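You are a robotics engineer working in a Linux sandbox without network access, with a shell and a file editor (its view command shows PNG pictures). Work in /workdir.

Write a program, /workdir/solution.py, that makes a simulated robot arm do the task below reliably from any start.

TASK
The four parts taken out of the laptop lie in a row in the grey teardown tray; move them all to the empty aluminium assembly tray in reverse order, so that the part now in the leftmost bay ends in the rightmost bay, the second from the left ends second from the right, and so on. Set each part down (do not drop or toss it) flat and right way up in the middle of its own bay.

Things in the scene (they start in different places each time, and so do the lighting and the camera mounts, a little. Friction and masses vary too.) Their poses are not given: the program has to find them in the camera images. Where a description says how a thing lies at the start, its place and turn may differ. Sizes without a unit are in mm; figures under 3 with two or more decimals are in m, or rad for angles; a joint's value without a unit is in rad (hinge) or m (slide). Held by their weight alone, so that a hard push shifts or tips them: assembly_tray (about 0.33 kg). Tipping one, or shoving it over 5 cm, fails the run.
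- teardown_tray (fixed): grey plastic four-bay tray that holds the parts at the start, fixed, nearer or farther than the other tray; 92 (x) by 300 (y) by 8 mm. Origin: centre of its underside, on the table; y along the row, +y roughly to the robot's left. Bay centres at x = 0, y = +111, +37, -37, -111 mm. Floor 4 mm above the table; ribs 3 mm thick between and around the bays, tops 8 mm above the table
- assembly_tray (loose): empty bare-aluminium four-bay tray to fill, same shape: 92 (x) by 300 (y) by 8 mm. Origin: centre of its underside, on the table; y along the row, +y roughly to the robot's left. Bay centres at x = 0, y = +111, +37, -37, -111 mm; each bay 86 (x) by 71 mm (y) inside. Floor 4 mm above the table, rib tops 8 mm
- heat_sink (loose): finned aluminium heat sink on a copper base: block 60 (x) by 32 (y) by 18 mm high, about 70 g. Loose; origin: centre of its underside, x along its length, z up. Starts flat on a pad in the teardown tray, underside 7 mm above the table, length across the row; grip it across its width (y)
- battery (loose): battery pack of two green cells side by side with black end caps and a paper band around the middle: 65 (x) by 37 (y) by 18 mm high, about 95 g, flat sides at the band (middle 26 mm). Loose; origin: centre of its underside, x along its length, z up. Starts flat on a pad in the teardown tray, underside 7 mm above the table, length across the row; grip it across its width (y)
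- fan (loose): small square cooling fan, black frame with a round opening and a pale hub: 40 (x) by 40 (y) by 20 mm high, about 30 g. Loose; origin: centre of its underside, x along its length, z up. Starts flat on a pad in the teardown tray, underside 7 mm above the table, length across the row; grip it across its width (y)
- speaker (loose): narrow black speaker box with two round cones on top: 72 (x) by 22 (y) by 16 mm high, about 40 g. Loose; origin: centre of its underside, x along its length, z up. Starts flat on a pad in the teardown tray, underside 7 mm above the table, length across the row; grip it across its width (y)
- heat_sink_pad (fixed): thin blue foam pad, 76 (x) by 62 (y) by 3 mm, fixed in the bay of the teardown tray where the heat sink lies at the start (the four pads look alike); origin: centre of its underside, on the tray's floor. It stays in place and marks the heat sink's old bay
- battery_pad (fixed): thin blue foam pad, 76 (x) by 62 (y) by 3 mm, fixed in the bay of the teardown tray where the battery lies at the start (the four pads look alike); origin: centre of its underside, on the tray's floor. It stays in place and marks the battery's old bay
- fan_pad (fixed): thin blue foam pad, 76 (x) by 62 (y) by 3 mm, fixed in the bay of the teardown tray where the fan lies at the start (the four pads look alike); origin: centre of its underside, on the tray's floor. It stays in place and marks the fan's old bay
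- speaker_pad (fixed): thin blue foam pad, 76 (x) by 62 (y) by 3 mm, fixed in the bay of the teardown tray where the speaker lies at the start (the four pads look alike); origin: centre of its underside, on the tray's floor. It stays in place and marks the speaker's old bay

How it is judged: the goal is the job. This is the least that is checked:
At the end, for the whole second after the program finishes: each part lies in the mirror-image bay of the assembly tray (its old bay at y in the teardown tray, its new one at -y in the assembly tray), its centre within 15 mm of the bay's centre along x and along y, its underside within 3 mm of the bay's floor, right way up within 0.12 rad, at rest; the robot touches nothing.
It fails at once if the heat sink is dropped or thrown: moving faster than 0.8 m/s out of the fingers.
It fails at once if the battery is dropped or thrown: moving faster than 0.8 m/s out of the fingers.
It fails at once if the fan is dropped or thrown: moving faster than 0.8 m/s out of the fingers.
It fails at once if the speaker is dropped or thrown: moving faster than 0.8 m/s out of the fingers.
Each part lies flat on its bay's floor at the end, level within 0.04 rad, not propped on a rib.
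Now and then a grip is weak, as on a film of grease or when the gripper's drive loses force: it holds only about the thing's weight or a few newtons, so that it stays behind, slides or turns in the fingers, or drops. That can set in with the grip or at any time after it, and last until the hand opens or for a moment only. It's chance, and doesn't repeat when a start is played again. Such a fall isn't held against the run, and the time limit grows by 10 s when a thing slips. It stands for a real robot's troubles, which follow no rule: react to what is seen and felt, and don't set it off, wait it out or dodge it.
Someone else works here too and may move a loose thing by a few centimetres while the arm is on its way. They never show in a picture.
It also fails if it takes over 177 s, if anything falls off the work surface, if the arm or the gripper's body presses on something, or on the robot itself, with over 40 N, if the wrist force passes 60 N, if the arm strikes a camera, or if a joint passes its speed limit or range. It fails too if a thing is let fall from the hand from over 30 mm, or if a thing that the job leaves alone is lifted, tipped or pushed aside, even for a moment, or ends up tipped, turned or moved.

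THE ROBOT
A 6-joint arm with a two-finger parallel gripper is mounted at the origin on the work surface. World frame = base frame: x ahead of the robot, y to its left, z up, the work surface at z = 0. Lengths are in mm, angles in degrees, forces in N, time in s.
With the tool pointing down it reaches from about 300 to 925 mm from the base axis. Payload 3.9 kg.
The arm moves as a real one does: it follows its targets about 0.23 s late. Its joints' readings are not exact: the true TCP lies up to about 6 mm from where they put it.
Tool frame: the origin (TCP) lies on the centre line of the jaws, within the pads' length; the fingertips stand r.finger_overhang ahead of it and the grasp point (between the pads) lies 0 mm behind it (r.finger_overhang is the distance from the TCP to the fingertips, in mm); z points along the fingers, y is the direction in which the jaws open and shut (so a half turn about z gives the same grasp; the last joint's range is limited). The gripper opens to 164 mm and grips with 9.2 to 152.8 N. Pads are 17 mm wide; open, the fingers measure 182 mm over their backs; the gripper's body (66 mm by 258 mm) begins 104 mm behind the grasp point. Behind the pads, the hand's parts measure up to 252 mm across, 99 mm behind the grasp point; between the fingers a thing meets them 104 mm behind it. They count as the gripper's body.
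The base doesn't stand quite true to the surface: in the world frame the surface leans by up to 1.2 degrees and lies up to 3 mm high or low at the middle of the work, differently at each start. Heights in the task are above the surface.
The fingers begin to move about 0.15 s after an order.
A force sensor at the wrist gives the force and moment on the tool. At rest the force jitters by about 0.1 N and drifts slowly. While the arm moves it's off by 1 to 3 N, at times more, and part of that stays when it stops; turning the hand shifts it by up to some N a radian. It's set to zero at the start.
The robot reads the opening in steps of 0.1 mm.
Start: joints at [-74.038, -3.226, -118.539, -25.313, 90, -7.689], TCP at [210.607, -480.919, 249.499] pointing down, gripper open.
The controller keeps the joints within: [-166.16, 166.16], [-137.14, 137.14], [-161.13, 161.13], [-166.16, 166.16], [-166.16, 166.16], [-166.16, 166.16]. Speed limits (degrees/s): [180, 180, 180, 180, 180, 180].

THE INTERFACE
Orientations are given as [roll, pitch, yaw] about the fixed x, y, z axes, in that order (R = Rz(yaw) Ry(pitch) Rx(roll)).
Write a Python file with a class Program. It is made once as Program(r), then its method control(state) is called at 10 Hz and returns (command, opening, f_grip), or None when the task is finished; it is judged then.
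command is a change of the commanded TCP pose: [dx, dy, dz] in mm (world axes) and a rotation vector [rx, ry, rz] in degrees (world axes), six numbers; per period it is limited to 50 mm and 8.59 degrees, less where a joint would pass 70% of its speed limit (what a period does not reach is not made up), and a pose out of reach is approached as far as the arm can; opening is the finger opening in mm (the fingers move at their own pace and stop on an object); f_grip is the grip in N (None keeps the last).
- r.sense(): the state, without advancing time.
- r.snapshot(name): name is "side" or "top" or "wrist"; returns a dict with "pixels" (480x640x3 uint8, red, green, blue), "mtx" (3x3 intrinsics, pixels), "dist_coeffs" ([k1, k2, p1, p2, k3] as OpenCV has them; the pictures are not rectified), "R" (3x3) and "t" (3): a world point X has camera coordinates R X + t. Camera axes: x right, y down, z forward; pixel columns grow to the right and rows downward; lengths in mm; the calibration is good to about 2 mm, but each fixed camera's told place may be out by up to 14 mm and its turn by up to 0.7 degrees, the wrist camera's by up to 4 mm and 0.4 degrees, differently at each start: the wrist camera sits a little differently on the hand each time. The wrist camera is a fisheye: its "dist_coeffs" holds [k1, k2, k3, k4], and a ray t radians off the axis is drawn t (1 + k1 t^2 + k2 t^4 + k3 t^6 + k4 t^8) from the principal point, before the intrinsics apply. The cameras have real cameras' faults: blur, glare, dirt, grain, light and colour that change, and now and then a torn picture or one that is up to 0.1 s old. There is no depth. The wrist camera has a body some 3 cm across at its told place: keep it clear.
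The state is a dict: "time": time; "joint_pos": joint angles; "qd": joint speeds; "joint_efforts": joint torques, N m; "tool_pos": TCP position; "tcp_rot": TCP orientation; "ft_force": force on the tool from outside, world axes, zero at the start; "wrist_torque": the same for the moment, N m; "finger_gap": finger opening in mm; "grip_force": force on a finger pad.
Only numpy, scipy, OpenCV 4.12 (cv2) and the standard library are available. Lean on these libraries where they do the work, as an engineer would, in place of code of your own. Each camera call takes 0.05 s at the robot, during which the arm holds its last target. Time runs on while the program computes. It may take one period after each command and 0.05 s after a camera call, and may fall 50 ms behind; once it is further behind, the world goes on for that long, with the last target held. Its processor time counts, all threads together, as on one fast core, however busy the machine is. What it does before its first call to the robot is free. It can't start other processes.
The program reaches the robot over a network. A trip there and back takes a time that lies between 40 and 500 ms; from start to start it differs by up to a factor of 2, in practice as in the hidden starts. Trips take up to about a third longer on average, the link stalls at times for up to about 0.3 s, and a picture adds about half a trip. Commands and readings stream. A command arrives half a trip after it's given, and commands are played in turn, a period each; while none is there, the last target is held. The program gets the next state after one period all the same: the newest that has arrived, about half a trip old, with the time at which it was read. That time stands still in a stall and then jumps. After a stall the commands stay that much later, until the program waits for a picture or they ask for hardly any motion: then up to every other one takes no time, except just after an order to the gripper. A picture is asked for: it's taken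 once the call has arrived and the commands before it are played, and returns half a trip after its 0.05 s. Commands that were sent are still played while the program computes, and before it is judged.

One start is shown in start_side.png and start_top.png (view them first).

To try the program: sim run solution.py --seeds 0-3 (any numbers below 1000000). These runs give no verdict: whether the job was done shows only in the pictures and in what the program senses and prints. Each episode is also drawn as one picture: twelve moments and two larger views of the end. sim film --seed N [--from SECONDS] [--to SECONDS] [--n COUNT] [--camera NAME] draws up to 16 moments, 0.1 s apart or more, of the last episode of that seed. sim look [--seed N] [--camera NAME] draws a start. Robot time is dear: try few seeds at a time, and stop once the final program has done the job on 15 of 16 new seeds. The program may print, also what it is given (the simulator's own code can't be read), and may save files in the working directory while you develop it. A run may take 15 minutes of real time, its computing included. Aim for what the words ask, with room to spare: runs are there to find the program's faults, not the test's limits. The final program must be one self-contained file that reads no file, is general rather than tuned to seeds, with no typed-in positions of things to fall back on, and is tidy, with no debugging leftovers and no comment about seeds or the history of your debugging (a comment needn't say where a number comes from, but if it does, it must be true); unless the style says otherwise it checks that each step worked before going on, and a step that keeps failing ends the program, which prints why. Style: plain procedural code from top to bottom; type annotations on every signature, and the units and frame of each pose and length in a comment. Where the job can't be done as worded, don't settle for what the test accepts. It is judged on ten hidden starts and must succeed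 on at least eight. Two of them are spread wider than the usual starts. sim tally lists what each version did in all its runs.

View /workdir/start_side.png

View /workdir/start_top.png

```bash
cd /workdir; ls -la; sim --help; sim run --help; sim look --help; nproc; python3 -c "import cv2,scipy,sys;print(cv2.__version__,scipy.__version__,sys.version)"
```

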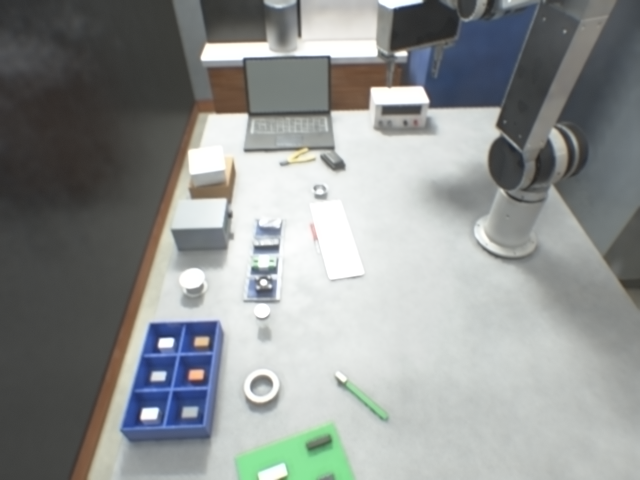

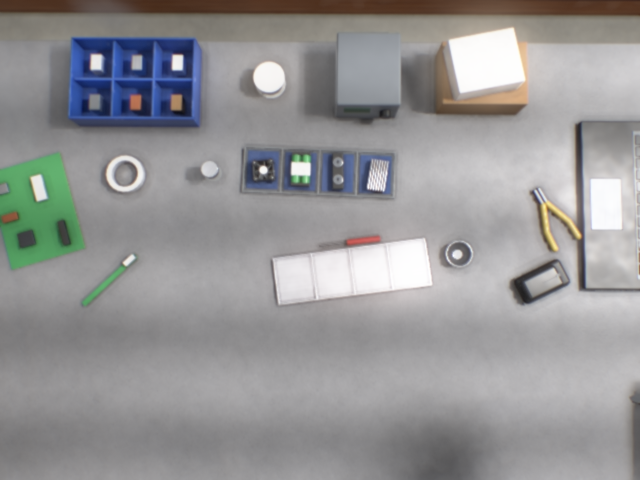

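```text
total 556
drwxr-xr-x  3 agent agent   4096 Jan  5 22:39 .
drwxr-xr-x 23 root  root    4096 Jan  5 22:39 ..
drwxr-xr-x  2 agent agent   4096 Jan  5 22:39 pics
-rw-r--r--  1 agent agent 288623 Jan  1  1970 start_side.png
-rw-r--r--  1 agent agent 264083 Jan  1  1970 start_top.png
usage: sim [-h] {run,look,film,tally} ...

positional arguments:
  {run,look,film,tally}

options:
  -h, --help            show this help message and exit
usage: sim run [-h] [--seeds SEEDS] [--film] program

positional arguments:
  program

options:
  -h, --help     show this help message and exit
  --seeds SEEDS
  --film
usage: sim look [-h] [--seed SEED] [--camera CAMERA]

options:
  -h, --help       show this help message and exit
  --seed SEED
  --camera CAMERA
4
4.12.0 1.16.1 3.13.15 (main, Aug  5 2026, 12:25:43) [GCC 15.3.0]
```

```bash
cd /workdir; for s in 0 1 2 3 4 5 6 7 8 9 10 11; do sim look --seed $s --camera top; done; sim look --seed 0 --camera wrist; ls pics; sim tally
```

```text
picture: /workdir/pics/look_1.png
picture: /workdir/pics/look_2.png
picture: /workdir/pics/look_3.png
picture: /workdir/pics/look_4.png
picture: /workdir/pics/look_5.png
picture: /workdir/pics/look_6.png
picture: /workdir/pics/look_7.png
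picture: /workdir/pics/look_8.png
picture: /workdir/pics/look_9.png
picture: /workdir/pics/look_10.png
picture: /workdir/pics/look_11.png
picture: /workdir/pics/look_12.png
picture: /workdir/pics/look_13.png
look_1.png
look_10.png
look_11.png
look_12.png
look_13.png
look_2.png
look_3.png
look_4.png
look_5.png
look_6.png
look_7.png
look_8.png
look_9.png
no runs yet
```

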